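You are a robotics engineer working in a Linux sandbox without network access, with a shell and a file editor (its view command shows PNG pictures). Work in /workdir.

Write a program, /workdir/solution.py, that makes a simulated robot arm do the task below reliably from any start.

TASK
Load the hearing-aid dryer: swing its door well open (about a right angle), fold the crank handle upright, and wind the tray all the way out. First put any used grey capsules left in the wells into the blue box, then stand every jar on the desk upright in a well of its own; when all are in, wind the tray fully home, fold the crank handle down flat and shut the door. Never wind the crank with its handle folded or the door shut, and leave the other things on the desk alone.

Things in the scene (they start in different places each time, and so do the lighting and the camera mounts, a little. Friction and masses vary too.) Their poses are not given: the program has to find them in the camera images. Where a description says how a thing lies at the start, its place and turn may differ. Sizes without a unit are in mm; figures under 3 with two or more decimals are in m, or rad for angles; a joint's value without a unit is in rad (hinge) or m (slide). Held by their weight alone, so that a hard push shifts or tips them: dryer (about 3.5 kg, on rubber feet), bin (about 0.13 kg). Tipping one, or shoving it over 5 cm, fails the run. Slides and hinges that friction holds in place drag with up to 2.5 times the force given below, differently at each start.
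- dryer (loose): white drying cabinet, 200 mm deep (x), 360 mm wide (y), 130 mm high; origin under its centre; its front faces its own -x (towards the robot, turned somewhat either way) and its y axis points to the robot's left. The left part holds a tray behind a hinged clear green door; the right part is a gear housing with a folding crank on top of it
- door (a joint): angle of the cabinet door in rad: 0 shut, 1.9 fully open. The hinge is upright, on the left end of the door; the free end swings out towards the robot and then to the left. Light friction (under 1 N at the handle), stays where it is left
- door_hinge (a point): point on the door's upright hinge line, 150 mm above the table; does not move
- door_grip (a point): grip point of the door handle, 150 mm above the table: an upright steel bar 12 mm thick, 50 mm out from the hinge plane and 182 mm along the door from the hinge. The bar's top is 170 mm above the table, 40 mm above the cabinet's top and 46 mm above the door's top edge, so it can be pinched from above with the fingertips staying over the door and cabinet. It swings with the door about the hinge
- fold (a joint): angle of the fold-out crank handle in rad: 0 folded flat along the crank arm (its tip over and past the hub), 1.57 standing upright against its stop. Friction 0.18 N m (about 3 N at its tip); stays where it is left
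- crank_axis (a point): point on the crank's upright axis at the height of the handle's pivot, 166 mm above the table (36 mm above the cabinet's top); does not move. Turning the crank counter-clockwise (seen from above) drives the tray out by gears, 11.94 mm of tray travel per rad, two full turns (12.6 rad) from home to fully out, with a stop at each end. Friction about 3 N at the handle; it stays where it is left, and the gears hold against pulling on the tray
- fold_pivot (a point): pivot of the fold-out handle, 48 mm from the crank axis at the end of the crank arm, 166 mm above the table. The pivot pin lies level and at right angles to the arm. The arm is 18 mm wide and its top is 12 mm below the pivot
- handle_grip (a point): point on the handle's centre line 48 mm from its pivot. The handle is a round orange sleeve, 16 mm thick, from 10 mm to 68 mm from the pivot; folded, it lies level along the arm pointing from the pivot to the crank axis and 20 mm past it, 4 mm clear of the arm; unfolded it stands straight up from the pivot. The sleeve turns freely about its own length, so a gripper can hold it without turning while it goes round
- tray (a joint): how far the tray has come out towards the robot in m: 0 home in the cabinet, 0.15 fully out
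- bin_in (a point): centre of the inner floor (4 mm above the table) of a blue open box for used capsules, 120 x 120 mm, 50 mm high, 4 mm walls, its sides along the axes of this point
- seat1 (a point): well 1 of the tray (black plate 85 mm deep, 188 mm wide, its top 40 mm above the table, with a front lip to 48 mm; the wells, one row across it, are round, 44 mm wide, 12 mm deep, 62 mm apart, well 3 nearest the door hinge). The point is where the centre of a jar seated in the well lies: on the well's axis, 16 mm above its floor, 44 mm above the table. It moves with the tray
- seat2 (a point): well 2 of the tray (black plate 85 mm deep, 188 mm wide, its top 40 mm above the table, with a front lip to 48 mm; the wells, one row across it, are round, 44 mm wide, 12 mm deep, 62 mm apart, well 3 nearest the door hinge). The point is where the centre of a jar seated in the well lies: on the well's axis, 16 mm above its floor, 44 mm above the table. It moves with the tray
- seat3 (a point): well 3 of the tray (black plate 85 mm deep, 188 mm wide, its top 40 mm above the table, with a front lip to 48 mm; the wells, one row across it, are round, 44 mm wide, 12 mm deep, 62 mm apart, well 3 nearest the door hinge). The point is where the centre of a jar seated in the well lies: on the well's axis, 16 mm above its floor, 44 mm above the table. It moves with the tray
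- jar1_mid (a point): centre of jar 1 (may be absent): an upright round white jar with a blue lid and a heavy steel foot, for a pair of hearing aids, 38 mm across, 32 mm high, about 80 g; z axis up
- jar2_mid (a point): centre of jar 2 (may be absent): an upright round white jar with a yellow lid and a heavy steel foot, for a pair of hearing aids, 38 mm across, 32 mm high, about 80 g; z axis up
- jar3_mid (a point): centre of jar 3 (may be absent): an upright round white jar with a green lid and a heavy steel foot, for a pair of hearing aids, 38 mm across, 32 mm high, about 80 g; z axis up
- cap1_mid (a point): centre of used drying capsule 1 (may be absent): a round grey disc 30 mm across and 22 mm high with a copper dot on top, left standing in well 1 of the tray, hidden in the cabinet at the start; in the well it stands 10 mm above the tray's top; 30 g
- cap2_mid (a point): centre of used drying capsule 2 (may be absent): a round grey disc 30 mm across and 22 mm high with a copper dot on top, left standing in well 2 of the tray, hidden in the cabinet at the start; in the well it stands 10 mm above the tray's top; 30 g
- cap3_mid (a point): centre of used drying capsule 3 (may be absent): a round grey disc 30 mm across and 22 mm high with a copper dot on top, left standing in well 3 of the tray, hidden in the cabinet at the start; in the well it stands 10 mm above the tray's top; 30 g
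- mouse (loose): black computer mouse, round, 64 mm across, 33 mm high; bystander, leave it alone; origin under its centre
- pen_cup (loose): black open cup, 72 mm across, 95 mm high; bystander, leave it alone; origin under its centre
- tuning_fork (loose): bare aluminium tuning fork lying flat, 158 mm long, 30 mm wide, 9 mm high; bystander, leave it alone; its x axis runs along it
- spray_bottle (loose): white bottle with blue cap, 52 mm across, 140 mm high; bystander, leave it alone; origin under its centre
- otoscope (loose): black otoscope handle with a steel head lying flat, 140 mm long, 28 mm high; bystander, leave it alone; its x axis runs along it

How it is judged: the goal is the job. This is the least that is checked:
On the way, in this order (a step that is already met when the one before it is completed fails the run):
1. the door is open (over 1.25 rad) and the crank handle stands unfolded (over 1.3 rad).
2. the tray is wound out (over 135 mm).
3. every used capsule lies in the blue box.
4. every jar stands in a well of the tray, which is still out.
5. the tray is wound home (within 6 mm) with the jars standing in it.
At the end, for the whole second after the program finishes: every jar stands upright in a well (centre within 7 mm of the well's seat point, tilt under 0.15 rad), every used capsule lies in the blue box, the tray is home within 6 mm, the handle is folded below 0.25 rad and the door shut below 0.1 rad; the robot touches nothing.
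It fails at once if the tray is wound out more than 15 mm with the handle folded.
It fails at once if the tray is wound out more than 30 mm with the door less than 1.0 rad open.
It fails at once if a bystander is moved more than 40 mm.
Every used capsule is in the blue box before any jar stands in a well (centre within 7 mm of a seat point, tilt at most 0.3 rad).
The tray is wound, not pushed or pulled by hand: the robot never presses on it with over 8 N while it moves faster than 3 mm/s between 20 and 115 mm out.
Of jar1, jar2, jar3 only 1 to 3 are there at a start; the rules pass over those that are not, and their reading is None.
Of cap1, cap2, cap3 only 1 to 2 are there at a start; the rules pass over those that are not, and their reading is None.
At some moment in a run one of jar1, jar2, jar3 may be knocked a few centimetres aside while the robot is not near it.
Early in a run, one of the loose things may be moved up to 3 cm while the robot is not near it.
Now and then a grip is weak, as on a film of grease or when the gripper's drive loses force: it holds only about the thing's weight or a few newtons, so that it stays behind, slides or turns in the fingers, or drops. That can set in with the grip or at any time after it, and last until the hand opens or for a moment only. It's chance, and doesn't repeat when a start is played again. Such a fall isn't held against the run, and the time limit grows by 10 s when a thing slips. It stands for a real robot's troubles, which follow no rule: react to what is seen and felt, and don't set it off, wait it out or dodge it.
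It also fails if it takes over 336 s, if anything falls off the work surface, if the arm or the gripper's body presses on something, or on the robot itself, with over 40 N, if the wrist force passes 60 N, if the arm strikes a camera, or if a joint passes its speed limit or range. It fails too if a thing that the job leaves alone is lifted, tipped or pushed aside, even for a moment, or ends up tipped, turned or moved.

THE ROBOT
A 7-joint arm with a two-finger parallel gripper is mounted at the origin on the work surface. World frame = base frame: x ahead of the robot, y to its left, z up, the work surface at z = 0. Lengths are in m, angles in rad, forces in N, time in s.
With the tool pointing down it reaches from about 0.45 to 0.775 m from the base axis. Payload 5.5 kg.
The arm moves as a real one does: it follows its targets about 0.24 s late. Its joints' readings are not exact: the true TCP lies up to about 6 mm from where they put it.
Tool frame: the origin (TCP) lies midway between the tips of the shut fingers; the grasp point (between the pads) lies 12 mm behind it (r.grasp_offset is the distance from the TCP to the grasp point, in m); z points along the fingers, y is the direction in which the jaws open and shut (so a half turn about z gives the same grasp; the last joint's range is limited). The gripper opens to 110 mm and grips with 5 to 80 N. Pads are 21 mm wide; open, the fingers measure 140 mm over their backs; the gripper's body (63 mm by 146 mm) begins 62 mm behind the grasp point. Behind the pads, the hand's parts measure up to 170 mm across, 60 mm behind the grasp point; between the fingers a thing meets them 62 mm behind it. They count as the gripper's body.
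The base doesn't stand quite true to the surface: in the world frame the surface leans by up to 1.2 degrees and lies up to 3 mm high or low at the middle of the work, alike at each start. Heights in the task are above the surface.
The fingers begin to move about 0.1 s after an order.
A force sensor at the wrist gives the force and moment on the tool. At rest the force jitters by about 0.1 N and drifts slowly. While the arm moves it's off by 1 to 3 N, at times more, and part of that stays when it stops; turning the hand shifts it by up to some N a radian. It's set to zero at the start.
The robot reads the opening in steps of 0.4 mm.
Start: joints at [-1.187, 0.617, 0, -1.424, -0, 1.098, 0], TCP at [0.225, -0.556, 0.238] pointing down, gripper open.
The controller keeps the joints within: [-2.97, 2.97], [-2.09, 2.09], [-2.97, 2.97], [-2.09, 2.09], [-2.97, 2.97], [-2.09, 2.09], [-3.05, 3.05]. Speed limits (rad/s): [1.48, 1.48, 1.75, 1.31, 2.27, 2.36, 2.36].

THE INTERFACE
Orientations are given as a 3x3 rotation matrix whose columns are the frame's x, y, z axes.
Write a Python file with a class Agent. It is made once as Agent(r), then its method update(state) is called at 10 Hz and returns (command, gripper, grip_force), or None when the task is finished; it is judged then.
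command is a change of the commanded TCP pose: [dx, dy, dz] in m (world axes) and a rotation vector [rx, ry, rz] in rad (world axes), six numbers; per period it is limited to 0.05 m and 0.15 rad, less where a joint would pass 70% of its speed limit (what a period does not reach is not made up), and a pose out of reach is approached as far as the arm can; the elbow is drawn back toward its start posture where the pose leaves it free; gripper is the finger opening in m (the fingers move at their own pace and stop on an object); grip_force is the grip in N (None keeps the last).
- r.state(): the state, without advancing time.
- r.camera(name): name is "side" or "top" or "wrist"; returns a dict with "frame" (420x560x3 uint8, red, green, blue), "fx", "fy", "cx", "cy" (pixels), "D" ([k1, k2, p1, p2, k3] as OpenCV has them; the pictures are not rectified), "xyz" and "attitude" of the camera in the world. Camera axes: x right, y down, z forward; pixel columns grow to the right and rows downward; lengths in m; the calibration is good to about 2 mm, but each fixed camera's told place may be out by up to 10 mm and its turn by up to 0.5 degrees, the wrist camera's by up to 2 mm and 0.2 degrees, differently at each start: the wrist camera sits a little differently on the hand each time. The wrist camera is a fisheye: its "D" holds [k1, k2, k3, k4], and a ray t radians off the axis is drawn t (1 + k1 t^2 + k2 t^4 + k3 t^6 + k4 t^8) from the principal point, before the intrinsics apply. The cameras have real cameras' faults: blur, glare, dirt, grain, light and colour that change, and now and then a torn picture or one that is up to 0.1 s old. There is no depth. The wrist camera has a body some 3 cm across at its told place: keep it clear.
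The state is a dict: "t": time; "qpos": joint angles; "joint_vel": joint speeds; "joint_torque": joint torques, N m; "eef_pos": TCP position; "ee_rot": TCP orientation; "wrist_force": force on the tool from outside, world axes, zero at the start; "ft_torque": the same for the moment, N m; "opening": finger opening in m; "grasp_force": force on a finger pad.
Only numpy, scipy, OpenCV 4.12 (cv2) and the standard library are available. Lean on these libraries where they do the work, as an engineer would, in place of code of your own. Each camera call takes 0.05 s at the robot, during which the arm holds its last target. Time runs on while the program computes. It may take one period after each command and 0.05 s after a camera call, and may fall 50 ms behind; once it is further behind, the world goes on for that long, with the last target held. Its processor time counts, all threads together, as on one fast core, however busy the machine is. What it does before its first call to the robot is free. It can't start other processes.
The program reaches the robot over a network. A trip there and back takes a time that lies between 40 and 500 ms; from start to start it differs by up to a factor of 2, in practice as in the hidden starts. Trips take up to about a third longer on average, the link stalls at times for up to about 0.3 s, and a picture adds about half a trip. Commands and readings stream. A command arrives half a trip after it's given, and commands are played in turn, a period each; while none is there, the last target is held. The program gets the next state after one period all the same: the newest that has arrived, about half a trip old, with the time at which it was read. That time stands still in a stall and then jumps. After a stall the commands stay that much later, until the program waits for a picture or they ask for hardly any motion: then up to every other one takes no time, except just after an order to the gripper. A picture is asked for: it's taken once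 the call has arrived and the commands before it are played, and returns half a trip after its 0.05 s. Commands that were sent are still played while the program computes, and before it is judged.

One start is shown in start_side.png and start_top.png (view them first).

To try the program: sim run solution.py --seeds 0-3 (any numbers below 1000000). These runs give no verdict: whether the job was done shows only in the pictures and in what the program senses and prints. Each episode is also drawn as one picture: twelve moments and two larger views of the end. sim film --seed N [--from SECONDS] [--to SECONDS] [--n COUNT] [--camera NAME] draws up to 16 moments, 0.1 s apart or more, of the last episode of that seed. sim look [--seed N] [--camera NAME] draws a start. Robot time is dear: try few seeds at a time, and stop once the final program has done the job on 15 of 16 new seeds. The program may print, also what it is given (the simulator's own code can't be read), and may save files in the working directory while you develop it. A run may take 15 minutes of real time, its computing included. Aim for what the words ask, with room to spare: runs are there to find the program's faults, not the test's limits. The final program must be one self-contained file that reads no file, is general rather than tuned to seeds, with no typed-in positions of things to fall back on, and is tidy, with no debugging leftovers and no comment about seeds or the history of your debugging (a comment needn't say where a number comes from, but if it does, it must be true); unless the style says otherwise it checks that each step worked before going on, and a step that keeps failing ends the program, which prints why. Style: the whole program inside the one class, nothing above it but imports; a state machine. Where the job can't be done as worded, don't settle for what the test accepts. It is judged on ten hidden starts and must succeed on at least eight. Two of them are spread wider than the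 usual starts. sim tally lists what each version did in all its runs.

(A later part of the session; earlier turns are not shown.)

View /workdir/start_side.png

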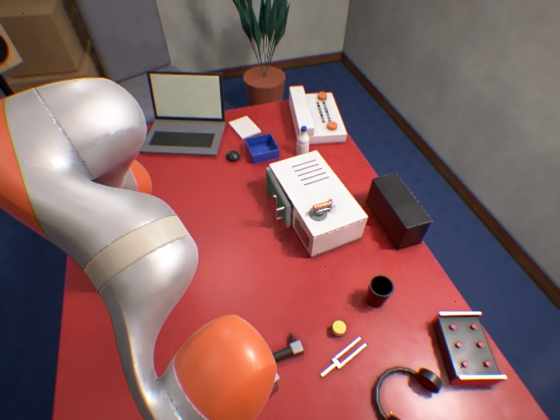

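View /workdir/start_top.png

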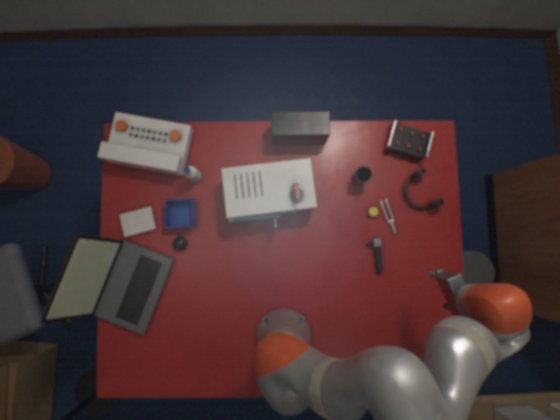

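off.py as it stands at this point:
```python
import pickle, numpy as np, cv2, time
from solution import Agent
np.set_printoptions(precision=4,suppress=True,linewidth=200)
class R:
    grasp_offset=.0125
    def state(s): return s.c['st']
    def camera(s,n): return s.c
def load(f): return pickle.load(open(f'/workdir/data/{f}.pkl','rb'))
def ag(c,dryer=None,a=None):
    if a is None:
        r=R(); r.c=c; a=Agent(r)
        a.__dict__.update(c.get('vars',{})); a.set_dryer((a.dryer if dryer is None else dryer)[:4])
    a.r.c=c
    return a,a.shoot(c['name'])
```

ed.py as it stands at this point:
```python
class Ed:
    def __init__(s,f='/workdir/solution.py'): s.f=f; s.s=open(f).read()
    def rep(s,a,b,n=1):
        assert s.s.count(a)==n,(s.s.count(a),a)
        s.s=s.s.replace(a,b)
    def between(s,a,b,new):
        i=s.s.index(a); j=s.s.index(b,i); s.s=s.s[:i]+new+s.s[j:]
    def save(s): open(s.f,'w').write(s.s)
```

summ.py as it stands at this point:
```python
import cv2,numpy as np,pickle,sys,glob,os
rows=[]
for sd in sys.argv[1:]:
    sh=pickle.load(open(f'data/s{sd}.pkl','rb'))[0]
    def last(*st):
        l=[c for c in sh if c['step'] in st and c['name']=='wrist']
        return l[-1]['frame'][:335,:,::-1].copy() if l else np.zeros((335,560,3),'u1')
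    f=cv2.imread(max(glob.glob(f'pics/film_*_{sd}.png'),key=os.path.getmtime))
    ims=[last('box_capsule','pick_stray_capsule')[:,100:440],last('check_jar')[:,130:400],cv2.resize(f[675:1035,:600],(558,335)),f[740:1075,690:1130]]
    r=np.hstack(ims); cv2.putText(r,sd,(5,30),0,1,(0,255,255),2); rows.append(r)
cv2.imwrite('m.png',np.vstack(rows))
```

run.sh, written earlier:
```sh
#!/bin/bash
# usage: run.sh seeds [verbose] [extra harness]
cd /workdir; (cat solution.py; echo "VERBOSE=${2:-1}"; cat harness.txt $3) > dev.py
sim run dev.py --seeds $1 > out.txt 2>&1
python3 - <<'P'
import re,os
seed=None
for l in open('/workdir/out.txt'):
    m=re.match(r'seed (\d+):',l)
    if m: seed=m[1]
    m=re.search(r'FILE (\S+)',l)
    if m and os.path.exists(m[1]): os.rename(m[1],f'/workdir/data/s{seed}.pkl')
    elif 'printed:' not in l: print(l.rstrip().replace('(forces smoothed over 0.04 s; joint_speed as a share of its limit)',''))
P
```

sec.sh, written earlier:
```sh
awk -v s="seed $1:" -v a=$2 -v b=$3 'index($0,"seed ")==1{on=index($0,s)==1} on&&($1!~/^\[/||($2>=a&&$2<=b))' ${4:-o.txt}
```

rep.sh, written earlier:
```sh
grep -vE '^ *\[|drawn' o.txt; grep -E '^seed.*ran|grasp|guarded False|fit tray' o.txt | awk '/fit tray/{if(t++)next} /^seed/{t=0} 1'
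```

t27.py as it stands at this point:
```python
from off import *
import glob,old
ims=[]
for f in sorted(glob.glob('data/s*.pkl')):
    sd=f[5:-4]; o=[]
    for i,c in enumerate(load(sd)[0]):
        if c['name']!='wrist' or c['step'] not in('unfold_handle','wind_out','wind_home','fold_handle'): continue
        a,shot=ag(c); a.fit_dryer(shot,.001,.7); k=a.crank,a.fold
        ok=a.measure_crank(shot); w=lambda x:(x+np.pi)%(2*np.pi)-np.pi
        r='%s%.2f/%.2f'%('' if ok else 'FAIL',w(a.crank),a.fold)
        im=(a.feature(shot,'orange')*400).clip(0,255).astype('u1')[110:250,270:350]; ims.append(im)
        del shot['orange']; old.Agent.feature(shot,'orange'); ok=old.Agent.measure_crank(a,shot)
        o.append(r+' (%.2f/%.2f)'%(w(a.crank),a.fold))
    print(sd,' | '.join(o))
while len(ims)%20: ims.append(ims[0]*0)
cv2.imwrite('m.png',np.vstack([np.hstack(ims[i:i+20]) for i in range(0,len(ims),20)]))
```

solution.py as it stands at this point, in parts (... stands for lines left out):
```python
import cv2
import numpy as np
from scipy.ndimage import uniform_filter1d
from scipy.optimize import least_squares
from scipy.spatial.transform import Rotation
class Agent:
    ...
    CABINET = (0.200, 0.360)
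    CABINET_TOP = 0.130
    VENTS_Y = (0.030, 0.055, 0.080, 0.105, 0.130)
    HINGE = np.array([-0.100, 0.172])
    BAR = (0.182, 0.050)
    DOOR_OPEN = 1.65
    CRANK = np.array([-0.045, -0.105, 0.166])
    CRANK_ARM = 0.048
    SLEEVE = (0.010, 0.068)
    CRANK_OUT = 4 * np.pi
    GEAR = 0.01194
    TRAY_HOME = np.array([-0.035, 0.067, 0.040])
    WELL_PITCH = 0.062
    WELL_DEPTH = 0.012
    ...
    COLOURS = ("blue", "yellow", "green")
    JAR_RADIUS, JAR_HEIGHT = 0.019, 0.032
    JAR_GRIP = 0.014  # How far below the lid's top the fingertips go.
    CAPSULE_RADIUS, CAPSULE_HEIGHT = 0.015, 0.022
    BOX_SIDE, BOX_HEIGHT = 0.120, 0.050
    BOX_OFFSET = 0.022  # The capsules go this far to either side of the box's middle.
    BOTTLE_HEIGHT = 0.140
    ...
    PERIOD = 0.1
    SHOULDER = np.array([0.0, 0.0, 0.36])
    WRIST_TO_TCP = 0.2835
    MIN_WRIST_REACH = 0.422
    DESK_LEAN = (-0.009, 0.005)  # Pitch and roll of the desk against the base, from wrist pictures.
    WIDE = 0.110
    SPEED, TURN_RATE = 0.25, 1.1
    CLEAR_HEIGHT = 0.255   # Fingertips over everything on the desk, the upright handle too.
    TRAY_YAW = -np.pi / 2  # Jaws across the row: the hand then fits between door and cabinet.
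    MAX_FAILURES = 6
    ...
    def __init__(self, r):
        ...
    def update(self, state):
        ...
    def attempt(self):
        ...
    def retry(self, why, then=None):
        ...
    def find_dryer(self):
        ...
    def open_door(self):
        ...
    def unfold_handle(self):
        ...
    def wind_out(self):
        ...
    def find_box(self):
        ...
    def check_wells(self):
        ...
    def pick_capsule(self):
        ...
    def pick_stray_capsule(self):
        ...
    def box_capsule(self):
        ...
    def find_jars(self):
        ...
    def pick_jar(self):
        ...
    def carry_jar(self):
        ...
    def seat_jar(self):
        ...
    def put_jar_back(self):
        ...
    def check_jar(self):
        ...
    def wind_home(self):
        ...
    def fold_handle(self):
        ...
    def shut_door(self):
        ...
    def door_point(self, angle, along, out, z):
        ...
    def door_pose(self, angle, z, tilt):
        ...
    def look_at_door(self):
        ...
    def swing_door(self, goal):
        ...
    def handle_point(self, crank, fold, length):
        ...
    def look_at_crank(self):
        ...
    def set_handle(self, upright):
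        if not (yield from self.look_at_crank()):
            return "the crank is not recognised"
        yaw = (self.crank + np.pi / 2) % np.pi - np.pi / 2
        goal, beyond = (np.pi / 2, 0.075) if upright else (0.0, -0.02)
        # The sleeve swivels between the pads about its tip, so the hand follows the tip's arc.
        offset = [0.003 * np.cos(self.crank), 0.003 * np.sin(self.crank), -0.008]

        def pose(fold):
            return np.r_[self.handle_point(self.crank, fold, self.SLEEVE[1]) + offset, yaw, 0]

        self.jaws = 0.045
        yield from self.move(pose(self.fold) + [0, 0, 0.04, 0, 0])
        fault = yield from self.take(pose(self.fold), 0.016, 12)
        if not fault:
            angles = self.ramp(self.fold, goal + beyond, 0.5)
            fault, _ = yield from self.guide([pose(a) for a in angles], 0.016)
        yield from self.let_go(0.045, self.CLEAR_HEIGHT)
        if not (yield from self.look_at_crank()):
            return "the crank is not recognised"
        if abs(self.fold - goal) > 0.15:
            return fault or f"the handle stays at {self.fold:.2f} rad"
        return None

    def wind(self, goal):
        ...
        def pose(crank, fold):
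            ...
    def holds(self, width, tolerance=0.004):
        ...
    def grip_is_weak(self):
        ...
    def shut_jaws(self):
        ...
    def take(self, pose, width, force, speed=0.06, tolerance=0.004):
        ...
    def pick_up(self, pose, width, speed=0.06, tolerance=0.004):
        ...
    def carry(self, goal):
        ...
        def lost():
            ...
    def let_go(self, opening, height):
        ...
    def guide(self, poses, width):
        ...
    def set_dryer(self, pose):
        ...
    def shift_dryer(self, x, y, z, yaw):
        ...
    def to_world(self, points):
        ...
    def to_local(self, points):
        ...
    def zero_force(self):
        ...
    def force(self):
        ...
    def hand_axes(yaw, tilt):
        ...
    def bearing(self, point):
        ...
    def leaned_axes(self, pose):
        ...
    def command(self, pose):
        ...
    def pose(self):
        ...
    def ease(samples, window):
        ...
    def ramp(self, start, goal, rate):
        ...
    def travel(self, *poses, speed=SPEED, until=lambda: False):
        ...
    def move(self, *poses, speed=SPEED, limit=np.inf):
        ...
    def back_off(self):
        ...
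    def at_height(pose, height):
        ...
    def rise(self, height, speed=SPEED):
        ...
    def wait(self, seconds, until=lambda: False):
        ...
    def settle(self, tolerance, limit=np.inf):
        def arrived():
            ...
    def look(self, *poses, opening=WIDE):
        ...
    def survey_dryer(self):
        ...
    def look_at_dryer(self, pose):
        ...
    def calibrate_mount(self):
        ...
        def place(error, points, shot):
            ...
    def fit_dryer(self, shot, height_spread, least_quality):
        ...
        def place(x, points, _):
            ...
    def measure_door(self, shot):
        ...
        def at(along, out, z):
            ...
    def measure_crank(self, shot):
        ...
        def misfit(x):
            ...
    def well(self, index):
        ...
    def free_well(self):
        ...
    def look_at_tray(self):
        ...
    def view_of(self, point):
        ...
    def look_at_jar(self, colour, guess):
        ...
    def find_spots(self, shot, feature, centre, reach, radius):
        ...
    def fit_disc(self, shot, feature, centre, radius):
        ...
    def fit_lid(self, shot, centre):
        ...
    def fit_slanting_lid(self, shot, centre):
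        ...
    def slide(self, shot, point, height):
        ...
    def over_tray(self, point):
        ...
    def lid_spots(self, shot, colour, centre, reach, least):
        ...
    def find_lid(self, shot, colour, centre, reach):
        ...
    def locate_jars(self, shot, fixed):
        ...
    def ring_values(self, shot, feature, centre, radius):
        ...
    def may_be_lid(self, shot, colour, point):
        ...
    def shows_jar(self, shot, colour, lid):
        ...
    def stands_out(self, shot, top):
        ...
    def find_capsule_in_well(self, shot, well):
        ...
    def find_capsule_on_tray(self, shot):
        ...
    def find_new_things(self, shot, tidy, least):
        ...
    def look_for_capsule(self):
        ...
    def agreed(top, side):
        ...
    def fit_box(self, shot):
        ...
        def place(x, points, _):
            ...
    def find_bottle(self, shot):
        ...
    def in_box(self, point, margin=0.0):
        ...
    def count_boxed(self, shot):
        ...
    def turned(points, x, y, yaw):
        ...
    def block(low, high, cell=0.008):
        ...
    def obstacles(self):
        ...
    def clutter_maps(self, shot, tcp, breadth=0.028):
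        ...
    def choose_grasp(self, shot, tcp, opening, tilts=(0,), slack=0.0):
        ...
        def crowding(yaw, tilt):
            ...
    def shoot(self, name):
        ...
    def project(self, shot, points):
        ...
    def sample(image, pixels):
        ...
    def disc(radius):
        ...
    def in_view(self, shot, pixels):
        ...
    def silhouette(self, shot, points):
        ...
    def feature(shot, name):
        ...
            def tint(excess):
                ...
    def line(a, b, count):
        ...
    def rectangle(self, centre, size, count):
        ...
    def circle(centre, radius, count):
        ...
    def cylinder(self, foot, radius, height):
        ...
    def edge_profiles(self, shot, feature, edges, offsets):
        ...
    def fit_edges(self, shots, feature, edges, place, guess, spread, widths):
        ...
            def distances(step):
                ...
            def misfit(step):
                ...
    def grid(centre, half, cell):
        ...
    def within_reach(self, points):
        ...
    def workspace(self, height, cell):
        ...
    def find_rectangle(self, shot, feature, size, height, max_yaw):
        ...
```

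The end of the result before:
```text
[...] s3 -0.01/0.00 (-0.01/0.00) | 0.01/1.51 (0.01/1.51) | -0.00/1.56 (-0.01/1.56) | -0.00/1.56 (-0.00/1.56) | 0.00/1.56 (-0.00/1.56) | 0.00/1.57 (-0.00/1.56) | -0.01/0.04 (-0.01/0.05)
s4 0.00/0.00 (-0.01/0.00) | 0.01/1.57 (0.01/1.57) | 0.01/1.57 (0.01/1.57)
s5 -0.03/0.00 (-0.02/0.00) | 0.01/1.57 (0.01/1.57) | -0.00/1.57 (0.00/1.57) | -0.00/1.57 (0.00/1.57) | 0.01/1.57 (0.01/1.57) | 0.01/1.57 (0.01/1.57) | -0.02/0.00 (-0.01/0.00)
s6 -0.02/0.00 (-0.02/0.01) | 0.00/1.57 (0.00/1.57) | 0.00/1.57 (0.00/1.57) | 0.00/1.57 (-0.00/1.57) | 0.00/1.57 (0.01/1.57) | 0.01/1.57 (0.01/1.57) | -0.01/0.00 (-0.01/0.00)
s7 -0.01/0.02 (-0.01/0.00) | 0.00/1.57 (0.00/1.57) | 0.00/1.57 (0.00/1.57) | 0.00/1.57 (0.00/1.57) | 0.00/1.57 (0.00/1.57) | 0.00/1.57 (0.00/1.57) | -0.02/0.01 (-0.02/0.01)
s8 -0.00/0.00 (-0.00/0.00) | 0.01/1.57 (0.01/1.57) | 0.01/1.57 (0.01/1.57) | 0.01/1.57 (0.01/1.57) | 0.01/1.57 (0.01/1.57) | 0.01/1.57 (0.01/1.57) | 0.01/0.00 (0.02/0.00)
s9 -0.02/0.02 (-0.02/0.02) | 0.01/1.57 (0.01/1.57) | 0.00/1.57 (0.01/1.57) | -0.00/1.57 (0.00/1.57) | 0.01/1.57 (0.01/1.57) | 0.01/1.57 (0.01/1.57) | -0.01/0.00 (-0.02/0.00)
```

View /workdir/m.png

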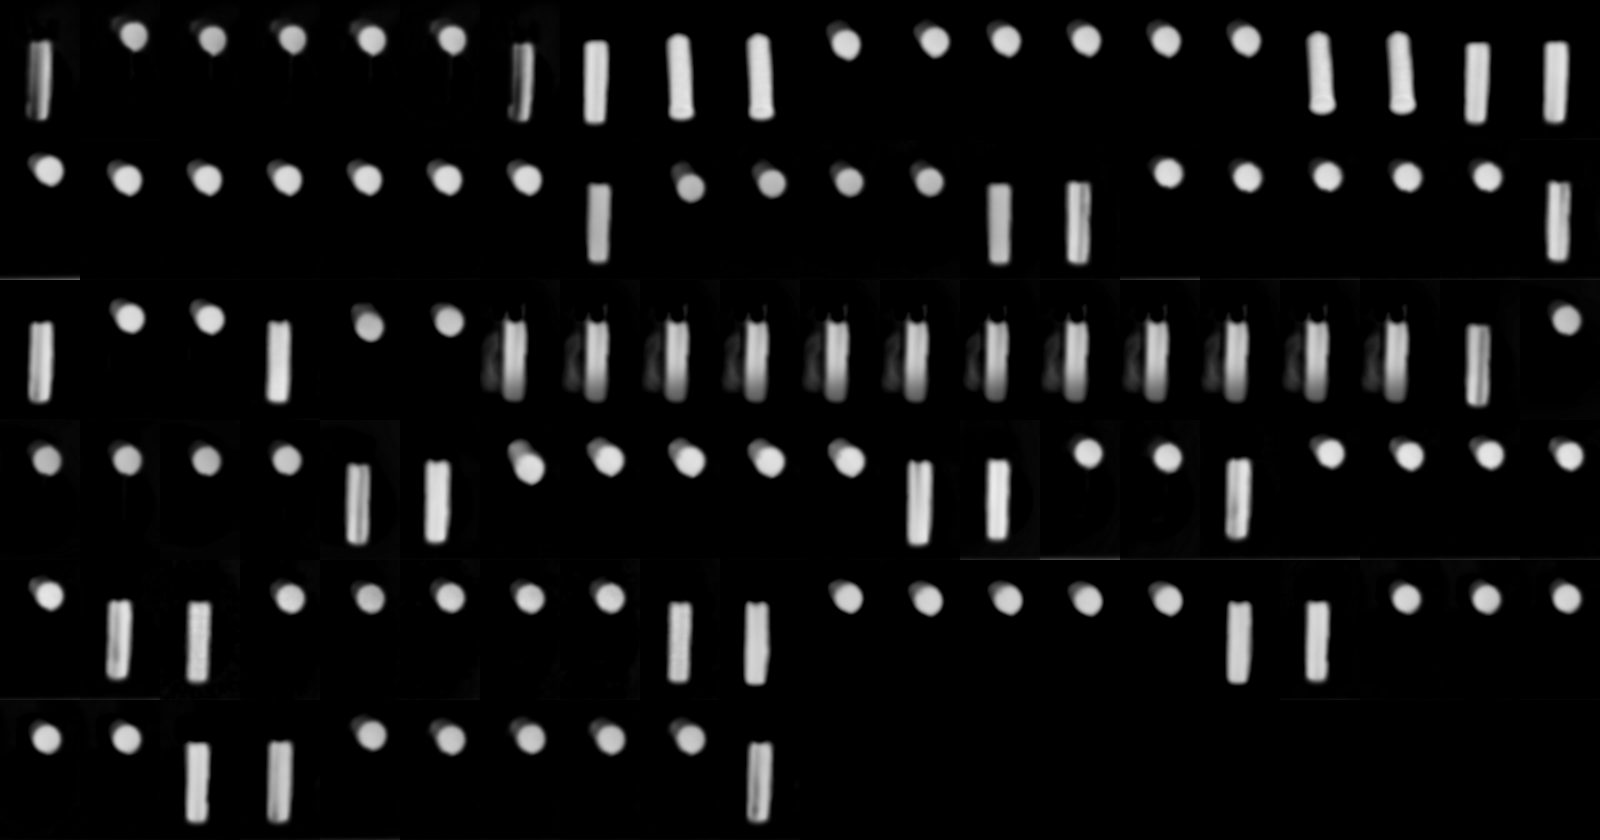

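```bash
cd /workdir && grep -n "def look_at_crank" -A8 solution.py && grep -n "def measure_crank" -A42 solution.py && cat > t28.py <<'E'
from off import *
import glob,solution
ls=solution.least_squares
for f in sorted(glob.glob('data/s*.pkl')):
    sd=f[5:-4]; o=[]
    for i,c in enumerate(load(sd)[0]):
        if c['name']!='wrist' or c['step'] not in('unfold_handle','fold_handle'): continue
        a,shot=ag(c); solution.least_squares=ls; a.fit_dryer(shot,.001,.7); got=[]
        def spy(fn,x,**k): got.append((fn,k)); return ls(fn,x,**k)
        solution.least_squares=spy
        a.measure_crank(shot)
        if a.fold>1.3: continue
        fn,k=got[0]
        o.append(' '.join('%.2f:%.1f'%(r.x[1],r.cost) for r in (ls(fn,(a.crank,f0,0,.3),**k) for f0 in(.03,.85))))
    print(sd,' | '.join(o[:6]))
E
python3 t28.py
```

```text
410:    def look_at_crank(self):
411-        """Measure the crank from where its handle shows against the cabinet's top."""
412-        x, y, _ = self.CRANK + 1.7 * (self.handle_point(self.crank, 0, 0) - self.handle_point(0, 0, 0))
413-        aside = (0.04, -0.02)[self.attempt() % 2]  # Another view gets round dirt on the lens.
414-        shot = yield from self.look_at_dryer([x, y + aside, 0.29, 0, 0])
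415-        return shot is not None and self.measure_crank(shot)
416-
417-    def set_handle(self, upright):
418-        if not (yield from self.look_at_crank()):
780:    def measure_crank(self, shot):
781-        """Fit the crank and fold angles to the orange sleeve's silhouette."""
782-        region = self.silhouette(shot, self.cylinder(self.CRANK - [0, 0, 0.01], 0.062, 0.082))
783-        corner = np.r_[np.divide(self.CABINET, 2) - 0.005, self.CABINET_TOP]
784-        region &= self.silhouette(shot, self.block(corner * [-1, -1, 1], corner, 0.02)) & shot["clear"]
785-        orange = self.feature(shot, "orange") * region
786-        level = np.sort(orange, axis=None)[-150]
787-        mask = (orange > max(0.35 * level, 0.05)).astype(np.uint8)
788-        mask = cv2.morphologyEx(mask, cv2.MORPH_CLOSE, self.disc(7))
789-        mask = cv2.morphologyEx(mask, cv2.MORPH_OPEN, self.disc(4))
790-        count, labels, stats, _ = cv2.connectedComponentsWithStats(mask)
791-        if count < 2:
792-            return False
793-        blob = np.argwhere(labels == 1 + np.argmax(stats[1:, cv2.CC_STAT_AREA]))[:, ::-1]
794-        ring = self.circle((0, 0, 0), 1.0, 24)[:, 0, :2]
795-        extents = (blob @ ring.T).max(axis=0)
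796-
797-        def misfit(x):
798-            # Seen end on, the sleeve's side mirrors the cabinet: a share of its length is pale.
799-            crank, fold, blur, pale = x
800-            lengths = self.SLEEVE[0] + 0.05 * pale * np.sin(fold) ** 4, self.SLEEVE[1]
801-            foot, tip = (self.handle_point(crank, fold, length) for length in lengths)
802-            pin = np.array([-np.sin(crank), np.cos(crank), 0])
803-            rim = 0.008 * ring @ [pin, np.cross(pin, tip - foot) / np.linalg.norm(tip - foot)]
804-            outline = self.project(shot, np.vstack([foot + rim, tip + rim]))
805-            return np.r_[(outline @ ring.T).max(axis=0) + blur - extents, pale]
806-
807-        guesses = [(self.crank + turn, fold, 0, 0.3) for turn in np.arange(-3, 3.2, 0.3)
808-                   for fold in (0.05, 0.5, 1.0, 1.5)]
809-        guesses.sort(key=lambda x: np.abs(misfit(x)).sum())
810-        bounds = ([-np.inf, 0, -3, 0], [np.inf, np.pi / 2, 3, 1])
811-        best = min((least_squares(misfit, x, bounds=bounds, loss="soft_l1", max_nfev=20)
812-                    for x in guesses[:4]), key=lambda fit: fit.cost)
813-        if np.abs(best.fun).mean() > 2.5:
814-            return False
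815-        self.crank += (best.x[0] - self.crank + np.pi) % (2 * np.pi) - np.pi
816-        self.fold = best.x[1]
817-        return True
818-
819-    def well(self, index):
820-        return self.tray + [0, (index - 1) * self.WELL_PITCH, 0]
821-
822-    def free_well(self):
s0 0.00:31.1 0.74:19.2 | 0.00:26.7 0.73:23.2
s1 0.01:4.4 0.44:18.8 | 0.00:68.9 0.79:3.8 | 0.00:67.8 0.79:3.6 | 0.00:124.7 0.92:2.2 | 0.00:125.9 0.91:1.6 | 0.00:3.4 0.46:27.0
s10 0.00:3.9 0.54:22.5
s11 0.00:7.3 0.44:35.3 | 0.01:5.4 0.01:5.4
s12 0.06:5.5 0.40:15.3 | 0.00:6.7 0.54:28.7
s13 0.02:8.7 0.02:8.7
s14 0.02:4.1 0.40:20.0
s15 0.00:21.1 0.71:32.5 | 0.00:18.0 0.69:33.6 | 0.00:19.3 0.68:34.0 | 0.00:20.3 0.70:32.3 | 0.00:19.5 0.69:34.3 | 0.00:20.3 0.68:33.4
s16 0.05:6.3 0.05:6.4 | 0.01:5.1 0.10:11.2
s3 0.00:5.1 0.49:27.2 | 0.04:3.8 0.04:3.8
s4 0.00:5.6 0.46:24.8
s5 0.00:5.5 0.40:29.7 | 0.00:8.3 0.13:25.3
s6 0.00:3.6 0.00:3.6 | 0.00:3.0 0.40:27.0
s7 0.02:4.2 0.49:18.0 | 0.01:2.4 0.48:22.1
s8 0.00:5.1 0.45:27.2 | 0.00:4.7 0.47:27.6
s9 0.02:3.9 0.02:3.9 | 0.00:6.1 0.03:9.3
```

```bash
cd /workdir && python3 - <<'E'
from ed import Ed
e=Ed()
e.rep('''        best = min((least_squares(misfit, x, bounds=bounds, loss="soft_l1", max_nfev=20)
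                    for x in guesses[:4]), key=lambda fit: fit.cost)
''','''        felt = (self.crank, np.clip(self.fold, 0.03, 1.54), 0, 0.3)
        fits = [least_squares(misfit, x, bounds=bounds, loss="soft_l1", max_nfev=20)
                for x in (felt, *guesses[:4])]
        # Folded and half raised look much alike: the angle at which the handle was last felt breaks the tie.
        best = min(fits, key=lambda fit: fit.cost + 40 * abs(fit.x[1] - self.fold))
''')
e.rep('''            fault, _ = yield from self.guide([pose(a) for a in angles], 0.016)
''','''            fault, i = yield from self.guide([pose(a) for a in angles], 0.016)
            self.fold = angles[i]
''')
e.rep("aside = (0.04, -0.02)[","aside = (0.04, -0.07)[")
e.rep("Another view gets round dirt on the lens.","Another view gets round glare and dirt.")
e.rep("(np.pi / 2, 0.075) if upright","(np.pi / 2, 0.055) if upright")
e.save()
E
sed -i '/del shot\[.orange.\]/d; s/o.append(r+.*/o.append(r)/' t27.py
sed -i 's/ok=a.measure_crank(shot); w=/a.fold=0 if (c["step"]=="fold_handle" and (load(sd)[0]+[{"step":0}])[i+1]["step"]!="fold_handle") or sd=="s15" else a.fold; ok=a.measure_crank(shot); w=/' t27.py; python3 t27.py; python3 -m pyflakes solution.py
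cat > slip.txt <<'E'
_B2=Agent
class Agent(_B2):
    def guide(s,poses,width):
        if not hasattr(s,'_n'): s._n={}
        n=s.step.__name__; c=s._n[n]=s._n.get(n,0)+1
        g=super().guide(poses,width)
        at={('wind_out',1):38,('wind_out',2):86,('unfold_handle',1):12,('wind_home',1):52}.get((n,c),-9)
        k=0
        while True:
            try: c=next(g)
            except StopIteration as e: return e.value
            if k==at: s.jaws=0.05; print('SLIP',n,round(s.state['t'],1))
            k+=1
            yield c
E
./run.sh 10,15 1 slip.txt > o.txt; bash rep.sh; grep -E 'crank (T|F)|fit white' o.txt; python3 summ.py 10 15
```

View /workdir/m.png

```text
s0 -0.06/0.00 | -0.03/1.57 | -0.03/1.57 | -0.03/1.57 | -0.02/1.57 | -0.03/1.57 | -0.07/0.00
s1 -0.01/0.01 | 0.01/0.79 | 0.01/0.79 | 0.01/1.53 | -0.09/1.57 | 0.01/1.57 | 0.01/1.57 | 0.01/1.56 | 0.01/1.57 | 0.01/0.92 | 0.01/0.91 | -0.01/0.00
s10 -0.02/0.00 | -0.01/1.57 | -0.01/1.57 | -0.01/1.57 | -0.01/1.57 | -0.01/1.57 | -0.00/1.57 | -0.01/1.57
s11 0.02/0.00 | 0.02/1.52 | 0.01/1.56 | 0.04/1.57 | 0.04/1.57 | 0.03/0.01
s12 0.01/0.06 | 0.01/1.57 | 0.01/1.57 | 0.01/1.57 | 0.02/1.57 | 0.02/1.57 | 0.00/0.00
s13 -0.02/0.02 | 0.02/1.57 | 0.01/1.57
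s14 -0.01/0.02 | 0.01/1.52 | 0.01/1.57
s15 0.02/0.00 | -0.01/0.00 | 0.01/0.00 | 0.01/0.00 | -0.00/0.00 | -0.01/0.00 | 0.02/0.00 | -0.00/0.00 | -0.00/0.00 | -0.01/0.00 | -0.00/0.00 | -0.00/0.00
s16 0.01/0.05 | 0.01/1.57 | 0.01/1.57 | 0.01/1.57 | 0.02/1.57 | 0.02/1.57 | 0.00/0.01
s3 -0.01/0.00 | 0.01/1.51 | -0.00/1.56 | -0.00/1.56 | 0.00/1.56 | 0.00/1.57 | -0.01/0.04
s4 0.00/0.00 | 0.01/1.57 | 0.01/1.57
s5 -0.03/0.00 | 0.01/1.57 | -0.00/1.57 | -0.00/1.57 | 0.01/1.57 | 0.01/1.57 | -0.02/0.00
s6 -0.02/0.00 | 0.00/1.57 | 0.00/1.57 | 0.00/1.57 | 0.00/1.57 | 0.01/1.57 | -0.01/0.00
s7 -0.01/0.02 | 0.00/1.57 | 0.00/1.57 | 0.00/1.57 | 0.00/1.57 | 0.00/1.57 | -0.02/0.01
s8 -0.00/0.00 | 0.01/1.57 | 0.01/1.57 | 0.01/1.57 | 0.01/1.57 | 0.01/1.57 | 0.01/0.00
s9 -0.02/0.02 | 0.01/1.57 | 0.00/1.57 | -0.00/1.57 | 0.01/1.57 | 0.01/1.57 | -0.01/0.00
seed 10: ran (210.23 s, 2.95 s of it while the program computed)
  peaks : {'wrist_N': 8.25, 'joint_speed': 0.59}
    SLIP unfold_handle 33.1
    36 s, unfold_handle: the handle slipped from the fingers; trying again.
    SLIP wind_out 53.9
    57 s, wind_out: the handle slipped from the fingers; trying again.
    SLIP wind_out 69.4
    72 s, wind_out: the handle slipped from the fingers; trying again.
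    SLIP wind_home 156.0
    159 s, wind_home: the handle slipped from the fingers; trying again.
    Done: 2 capsule(s) in the box, 1 jar(s) in the shut dryer.
seed 15: ran (78.03 s, 1.13 s of it while the program computed)
  peaks : {'wrist_N': 14.59, 'joint_speed': 0.43}
    SLIP unfold_handle 34.1
    37 s, unfold_handle: the handle slipped from the fingers; trying again.
    45 s, unfold_handle: the handle slipped from the fingers; trying again.
    53 s, unfold_handle: the jaws shut to 0 mm; trying again.
    61 s, unfold_handle: the handle slipped from the fingers; trying again.
    68 s, unfold_handle: the jaws shut to 0 mm; trying again.
    Giving up, unfold_handle keeps failing: the handle slipped from the fingers.
2 run
seed 10: ran (210.23 s, 2.95 s of it while the program computed)
       [16] 86.5 grasp (array([-0.0796,  0.3812,  0.028 , -1.5708,  0.    ]), np.float32(0.0))
       [17] 89.5 fit tray [-0.1848  0.0666  0.04  ] 0.82
       [22] 127.4 grasp (array([-0.1846, -0.077 ,  0.018 , -1.5708,  0.    ]), np.float32(0.0))
seed 15: ran (78.03 s, 1.13 s of it while the program computed)
       [2] 8.0 fit white [-0.0008  0.0022  0.0007  0.0061  0.0002] 1.0
       [3] 11.8 fit white [-0.0004 -0.0012  0.0002 -0.0017  0.0006] 1.0
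       [5] 28.3 fit white [ 0.0008  0.0017  0.0013  0.0029 -0.0002] 0.93
       [5] 28.3 crank True -0.021 0.0 0
       [6] 35.6 fit white [ 0.0001 -0.0002  0.0006 -0.0005 -0.0006] 0.93
       [6] 35.6 crank True -0.001 0.592 0
       [7] 37.3 fit white [-0.0002  0.0001 -0.0008  0.0006 -0.0003] 1.0
       [7] 37.3 crank True -0.004 0.503 0
       [8] 46.4 fit white [ 0.0001  0.     -0.0004 -0.0005 -0.0003] 0.99
       [8] 46.4 crank True -0.008 1.571 0
       [9] 57.0 fit white [-0.0017  0.0003 -0.0003  0.0049 -0.0004] 0.87
       [9] 57.0 crank True 3.176 1.535 0
       [10] 72.2 fit white [ 0.0005 -0.0003 -0.      0.0002 -0.    ] 1.0
       [10] 72.2 crank True 10.509 1.558 0
       [11] 81.6 fit white [ 0.001  -0.      0.0005 -0.0051  0.    ] 0.98
       [11] 81.6 crank True 12.554 1.571 0
       [27] 147.3 fit white [ 0.0002 -0.0001  0.0005  0.0003 -0.0003] 0.93
       [27] 147.3 crank True 12.558 1.571 0
       [28] 159.0 fit white [-0.001  -0.0002 -0.0007 -0.0002 -0.0005] 1.0
       [28] 159.0 crank True 8.259 1.566 0
       [29] 160.7 fit white [-0.0003  0.0002 -0.0004  0.0029 -0.0005] 1.0
       [29] 160.7 crank True 8.266 1.552 0
       [30] 177.3 fit white [ 0.0012  0.0003 -0.0001 -0.0027 -0.0001] 1.0
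       [30] 177.3 crank True 0.001 1.571 0
       [31] 179.0 fit white [ 0.0002 -0.0002  0.0011 -0.0006 -0.0003] 0.94
       [31] 179.0 crank True -0.005 1.571 0
       [32] 188.9 fit white [-0.0001 -0.0001  0.0002  0.0002 -0.0004] 0.94
       [32] 188.9 crank True -0.016 0.0 0
       [33] 194.5 fit white [-0.0013 -0.0011 -0.     -0.0021  0.0001] 1.0
       [2] 7.4 fit white [ 0.0016  0.0003  0.0028  0.0131 -0.0002] 1.0
       [3] 13.3 fit white [ 0.0002 -0.0013  0.0001  0.0002  0.    ] 1.0
       [5] 29.5 fit white [ 0.0005  0.0017  0.0005 -0.0004 -0.0005] 0.99
       [5] 29.5 crank True 0.032 0.0 0
       [6] 36.8 fit white [-0.      0.0002 -0.0002  0.0005 -0.0006] 0.98
       [6] 36.8 crank True 0.028 0.665 0
       [7] 38.4 fit white [ 0.0002 -0.0022  0.0007  0.0001 -0.0007] 0.94
       [7] 38.4 crank True 0.028 0.526 0
       [8] 45.1 fit white [-0.0001  0.0009 -0.0002  0.001  -0.0007] 0.96
       [8] 45.1 crank True 0.02 0.459 0
       [9] 46.7 fit white [ 0.0001  0.0009  0.0002 -0.0012 -0.0006] 1.0
       [9] 46.7 crank True 0.051 0.626 0
       [10] 52.6 fit white [-0.0002  0.0001 -0.0003 -0.     -0.0006] 0.99
       [10] 52.6 crank True 0.046 0.64 0
       [11] 54.3 fit white [ 0.0001 -0.0016  0.0001  0.0006 -0.0007] 0.94
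       [11] 54.3 crank True 0.029 0.487 0
       [12] 60.6 fit white [ 0.0001  0.0001  0.0002 -0.0006 -0.0007] 0.96
       [12] 60.6 crank True 0.033 0.446 0
       [13] 62.3 fit white [-0.0001  0.0014 -0.0003 -0.0001 -0.0006] 0.99
       [13] 62.3 crank True 0.053 0.621 0
       [14] 68.2 fit white [-0.0002  0.0005 -0.0007  0.0008 -0.0004] 0.98
       [14] 68.2 crank True 0.039 0.611 0
       [15] 69.8 fit white [ 0.0003 -0.0021  0.0008 -0.001  -0.0006] 0.94
       [15] 69.8 crank True 0.034 0.463 0
       [16] 76.6 fit white [ 0.0002 -0.0003  0.0008  0.0006 -0.0008] 0.96
       [16] 76.6 crank True 0.051 0.438 0
```

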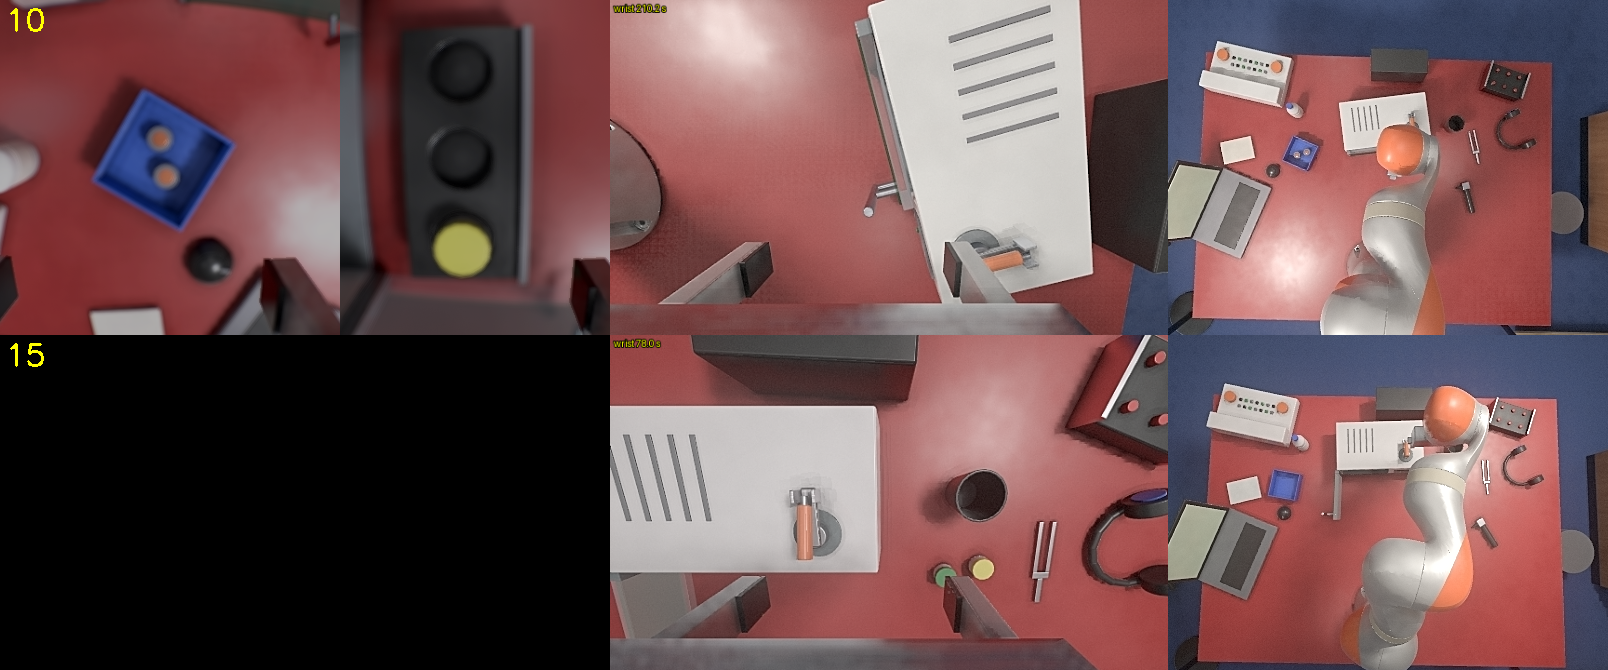

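```bash
cd /workdir && bash sec.sh 15 29 62 | grep -v 'fit white'; cat > t29.py <<'E'
from off import *
ims=[]
for sd,i in (('s10',6),('s10',7),('s15',6),('s15',7),('s15',8),('s15',9)):
    c=load(sd)[0][i]; a,shot=ag(c); a.fit_dryer(shot,.001,.7); a.measure_crank(shot)
    o=a.feature(shot,'orange')
    A=[cv2.resize(x,None,fx=3,fy=3) for x in (c['frame'][:,:,::-1],cv2.cvtColor((o*400).clip(0,255).astype('u1'),8))]
    for f,col in((a.fold,(0,255,0)),(a.fold-.15,(255,128,0))):
        foot,tip=(a.handle_point(a.crank,f,l) for l in a.SLEEVE); pin=np.array([0,1,0]); ring=a.circle((0,0,0),1.,16)[:,0,:2]
        rim=.008*ring@[pin,np.cross(pin,tip-foot)/.058]
        for p in a.project(shot,np.vstack([foot+rim,tip+rim])):
            for im in A: cv2.circle(im,tuple(int(3*v+1.5) for v in p),1,col)
    u=int(a.project(shot,tip)[0]*3)
    ims.append(np.vstack([im[390:780,u-130:u+130] for im in A]))
cv2.imwrite('m.png',np.hstack(ims))
E
python3 t29.py
```

View /workdir/m.png

```text
seed 15: ran (78.03 s, 1.13 s of it while the program computed)
  peaks : {'wrist_N': 14.59, 'joint_speed': 0.43}
       [5] 29.5 crank True 0.032 0.0 0
       [5] 32.9 take None 0.0154 12.0 [-1.2  4.5  1.1]
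    SLIP unfold_handle 34.1
       [5] 34.5 guide ('the handle slipped from the fingers', np.int64(12)) min [-1.4  1.7 -6.7] max [1.1 4.5 1.2] end [-1.   2.2 -6.3] open 0.0154 0.0154
       [6] 36.8 crank True 0.028 0.665 0
    37 s, unfold_handle: the handle slipped from the fingers; trying again.
       [7] 38.4 crank True 0.028 0.526 0
       [7] 42.0 take None 0.0127 12.0 [-1.4  8.8  3.7]
       [7] 42.5 guide ('the handle slipped from the fingers', np.int64(1)) min [-2.5  8.3  0.6] max [-1.7  8.7  3.9] end [-2.5  8.3  0.6] open 0.0127 0.0127
       [8] 45.1 crank True 0.02 0.459 0
    45 s, unfold_handle: the handle slipped from the fingers; trying again.
       [9] 46.7 crank True 0.051 0.626 0
       [9] 50.1 take the jaws shut to 0 mm 0.0004 0.0 [-0.1 -0.   0.2]
       [10] 52.6 crank True 0.046 0.64 0
    53 s, unfold_handle: the jaws shut to 0 mm; trying again.
       [11] 54.3 crank True 0.029 0.487 0
       [11] 57.5 take None 0.0131 12.0 [-1.5  8.1  4. ]
       [11] 58.0 guide ('the handle slipped from the fingers', np.int64(1)) min [-2.3  7.5  0.2] max [-1.7  8.1  4.1] end [-2.3  7.5  0.2] open 0.0131 0.0131
       [12] 60.6 crank True 0.033 0.446 0
    61 s, unfold_handle: the handle slipped from the fingers; trying again.
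    68 s, unfold_handle: the jaws shut to 0 mm; trying again.
    Giving up, unfold_handle keeps failing: the handle slipped from the fingers.
```

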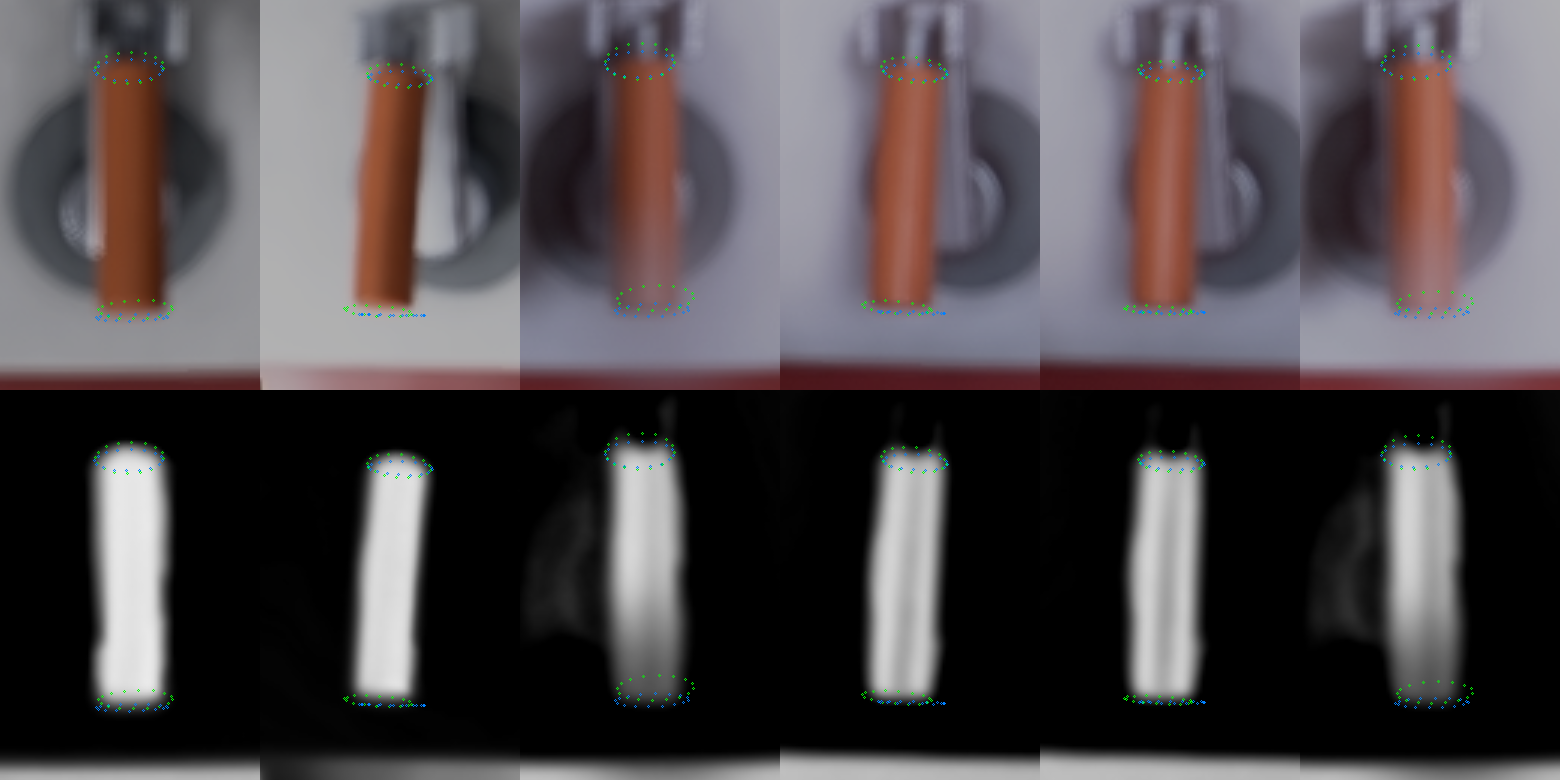

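```bash
cd /workdir && python3 - <<'E'
from ed import Ed
e=Ed()
e.rep('''            # Seen end on, the sleeve's side mirrors the cabinet: a share of its length is pale.
            crank, fold, blur, pale = x
            lengths = self.SLEEVE[0] + 0.05 * pale * np.sin(fold) ** 4, self.SLEEVE[1]
''','''            # Seen end on, the sleeve's side mirrors the cabinet and is pale; glare can fade its tip.
            crank, fold, blur, pale, faded = x
            lengths = self.SLEEVE[0] + 0.05 * pale * np.sin(fold) ** 4, self.SLEEVE[1] - 0.006 * faded
''')
e.rep("+ blur - extents, pale]","+ blur - extents, pale, 2 * faded]")
e.rep("fold, 0, 0.3) for","fold, 0, 0.3, 0.2) for")
e.rep("1.54), 0, 0.3)","1.54), 0, 0.3, 0.2)")
e.rep("([-np.inf, 0, -3, 0], [np.inf, np.pi / 2, 3, 1])","([-np.inf, 0, -3, 0, 0], [np.inf, np.pi / 2, 3, 1, 1])")
e.rep('''        self.jaws = 0.045
        yield from self.move(pose(self.fold)''','''        if self.fold < 0.75:  # The angle is hard to see here: reach lower after each miss.
            self.fold = max(self.fold - min(0.06 * self.attempt(), 0.18), 0)
        self.jaws = 0.045
        yield from self.move(pose(self.fold)''')
e.save()
E
time python3 t27.py
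```

```text
s0 -0.06/0.44 | -0.04/1.57 | -0.04/1.57 | -0.03/1.57 | -0.03/1.57 | -0.03/1.57 | -0.07/0.37
s1 -0.01/0.01 | 0.01/0.75 | 0.01/0.75 | 0.01/1.53 | -0.09/1.57 | 0.01/1.57 | 0.01/1.56 | 0.01/1.56 | 0.01/1.57 | 0.00/0.88 | 0.00/0.89 | -0.01/0.00
s10 -0.02/0.00 | -0.00/0.53 | 0.00/0.47 | -0.01/1.57 | -3.11/1.54 | -2.07/1.53 | -0.01/1.57 | -0.01/1.57 | 1.98/1.57 | 1.98/1.55 | 0.01/1.57 | -0.00/1.57 | -0.01/0.00
s11 0.02/0.00 | 0.02/1.52 | 0.01/1.56 | 0.04/1.57 | 0.04/1.57 | 0.03/0.01
s12 0.01/0.06 | 0.00/1.57 | 0.01/1.57 | 0.01/1.57 | 0.01/1.57 | 0.01/1.57 | 0.00/0.00
s13 -0.02/0.02 | 0.01/1.57 | 0.01/1.57
s14 -0.01/0.02 | 0.01/1.52 | 0.01/1.57
s15 0.03/0.00 | 0.01/0.05 | 0.03/0.50 | 0.03/0.43 | 0.03/0.00 | 0.02/0.00 | 0.03/0.46 | 0.04/0.41 | 0.04/0.00 | 0.01/0.08 | 0.04/0.43 | 0.07/0.39
s16 0.01/0.05 | 0.01/1.57 | 0.01/1.57 | 0.01/1.57 | 0.01/1.57 | 0.02/1.57 | 0.00/0.01
s3 -0.01/0.00 | 0.01/1.51 | -0.00/1.56 | -0.00/1.56 | 0.00/1.56 | 0.00/1.57 | -0.01/0.04
s4 0.00/0.00 | 0.01/1.57 | 0.01/1.57
s5 -0.03/0.00 | 0.01/1.57 | -0.00/1.57 | -0.00/1.57 | 0.00/1.57 | 0.01/1.57 | -0.02/0.00
s6 -0.02/0.00 | -0.00/1.57 | -0.00/1.57 | -0.00/1.57 | -0.00/1.57 | 0.00/1.57 | -0.01/0.00
s7 -0.01/0.02 | 0.00/1.57 | 0.00/1.57 | 0.00/1.57 | 0.00/1.57 | 0.00/1.57 | -0.02/0.01
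s8 -0.00/0.00 | 0.00/1.57 | 0.00/1.57 | 0.00/1.57 | 0.01/1.57 | 0.01/1.57 | 0.01/0.00
s9 -0.02/0.02 | 0.01/1.57 | 0.00/1.57 | -0.00/1.57 | 0.01/1.57 | 0.01/1.57 | -0.01/0.00

real	0m16.943s
user	0m15.571s
sys	0m0.725s
```

```bash
cd /workdir && python3 - <<'E'
from ed import Ed
e=Ed()
e.rep('''            # Seen end on, the sleeve's side mirrors the cabinet and is pale; glare can fade its tip.
            crank, fold, blur, pale, faded = x
            lengths = self.SLEEVE[0] + 0.05 * pale * np.sin(fold) ** 4, self.SLEEVE[1] - 0.006 * faded
''','''            # Seen end on, the sleeve's side mirrors the cabinet: a share of its length is pale.
            crank, fold, blur, pale = x
            lengths = self.SLEEVE[0] + 0.05 * pale * np.sin(fold) ** 4, self.SLEEVE[1]
''')
e.rep("+ blur - extents, pale, 2 * faded]","+ blur - extents, pale]")
e.rep("fold, 0, 0.3, 0.2) for","fold, 0, 0.3) for")
e.rep("1.54), 0, 0.3, 0.2)","1.54), 0, 0.3)")
e.rep("([-np.inf, 0, -3, 0, 0], [np.inf, np.pi / 2, 3, 1, 1])","([-np.inf, 0, -3, 0], [np.inf, np.pi / 2, 3, 1])")
e.rep("cv2.MORPH_OPEN, self.disc(4))\n        count","cv2.MORPH_OPEN, self.disc(2))\n        count")
e.save()
E
sed -i "s/sorted(glob.glob('data\/s\*.pkl'))/['data\/s%d.pkl'%k for k in (0,1,10,15,12,5)]/" t28.py
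for th in 0.35 0.28 0.22; do sed -i -E "s/max\(0\.[0-9]+ \* level/max($th * level/" solution.py; echo $th; python3 t28.py; done
```

```text
0.35
s0 0.00:30.7 0.73:19.2 | 0.00:24.9 0.72:23.2
s1 0.02:4.5 0.43:19.0 | 0.00:69.4 0.79:3.9 | 0.00:69.1 0.79:3.8 | 0.00:125.3 0.92:1.9 | 0.00:125.4 0.91:2.0 | 0.00:3.7 0.46:26.7
s10 0.00:3.6 0.53:22.4 | 0.00:19.2 0.59:7.3 | 0.49:13.1 0.49:13.1 | 0.00:8.1 0.60:31.7
s15 0.00:24.0 0.68:31.2 | 0.00:30.0 0.67:11.5 | 0.53:7.2 0.53:7.2 | 0.46:10.9 0.46:10.9 | 0.00:19.0 0.63:18.3 | 0.00:23.1 0.65:14.7
s12 0.06:5.1 0.38:15.8 | 0.00:6.2 0.55:28.1
s5 0.00:5.7 0.42:30.0 | 0.00:8.1 0.31:33.5
0.28
s0 0.00:22.9 0.71:21.6 | 0.00:22.6 0.71:26.6
s1 0.01:4.0 0.40:19.4 | 0.00:69.5 0.79:3.3 | 0.00:70.9 0.79:3.6 | 0.00:126.3 0.92:2.5 | 0.00:127.3 0.92:2.7 | 0.00:4.7 0.42:28.7
s10 0.00:4.2 0.56:21.7 | 0.01:17.9 0.58:7.2 | 0.49:13.6 0.49:13.6 | 0.00:8.3 0.62:33.9
s15 0.00:45.9 0.79:56.5 | 0.00:26.8 0.65:10.7 | 0.53:9.3 0.53:9.3 | 0.45:10.8 0.45:10.8 | 0.00:14.7 0.60:15.4 | 0.00:21.6 0.62:13.1
s12 0.05:3.8 0.05:3.8 | 0.00:4.7 0.43:25.5
s5 0.00:5.4 0.30:28.8 | 0.00:7.2 0.40:32.8
0.22
s0 0.00:23.6 0.71:22.6 | 0.00:21.2 0.69:26.7
s1 0.03:3.9 0.03:3.9 | 0.00:70.7 0.79:3.9 | 0.00:70.2 0.79:3.6 | 0.00:126.7 0.92:2.3 | 0.00:126.8 0.92:2.2 | 0.00:3.2 0.45:28.2
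s10 0.00:3.0 0.47:22.7 | 0.03:16.8 0.57:6.4 | 0.48:11.9 0.48:11.9 | 0.00:6.9 0.57:32.2
s15 0.00:55.9 0.84:66.7 | 0.00:23.9 0.63:9.3 | 0.52:9.9 0.52:9.9 | 0.45:14.4 0.45:14.4 | 0.00:25.5 0.59:36.1 | 0.00:18.2 0.60:13.3
s12 0.05:5.4 0.39:16.4 | 0.00:5.1 0.47:26.2
s5 0.00:5.6 0.40:28.6 | 0.00:8.1 0.01:8.9
```

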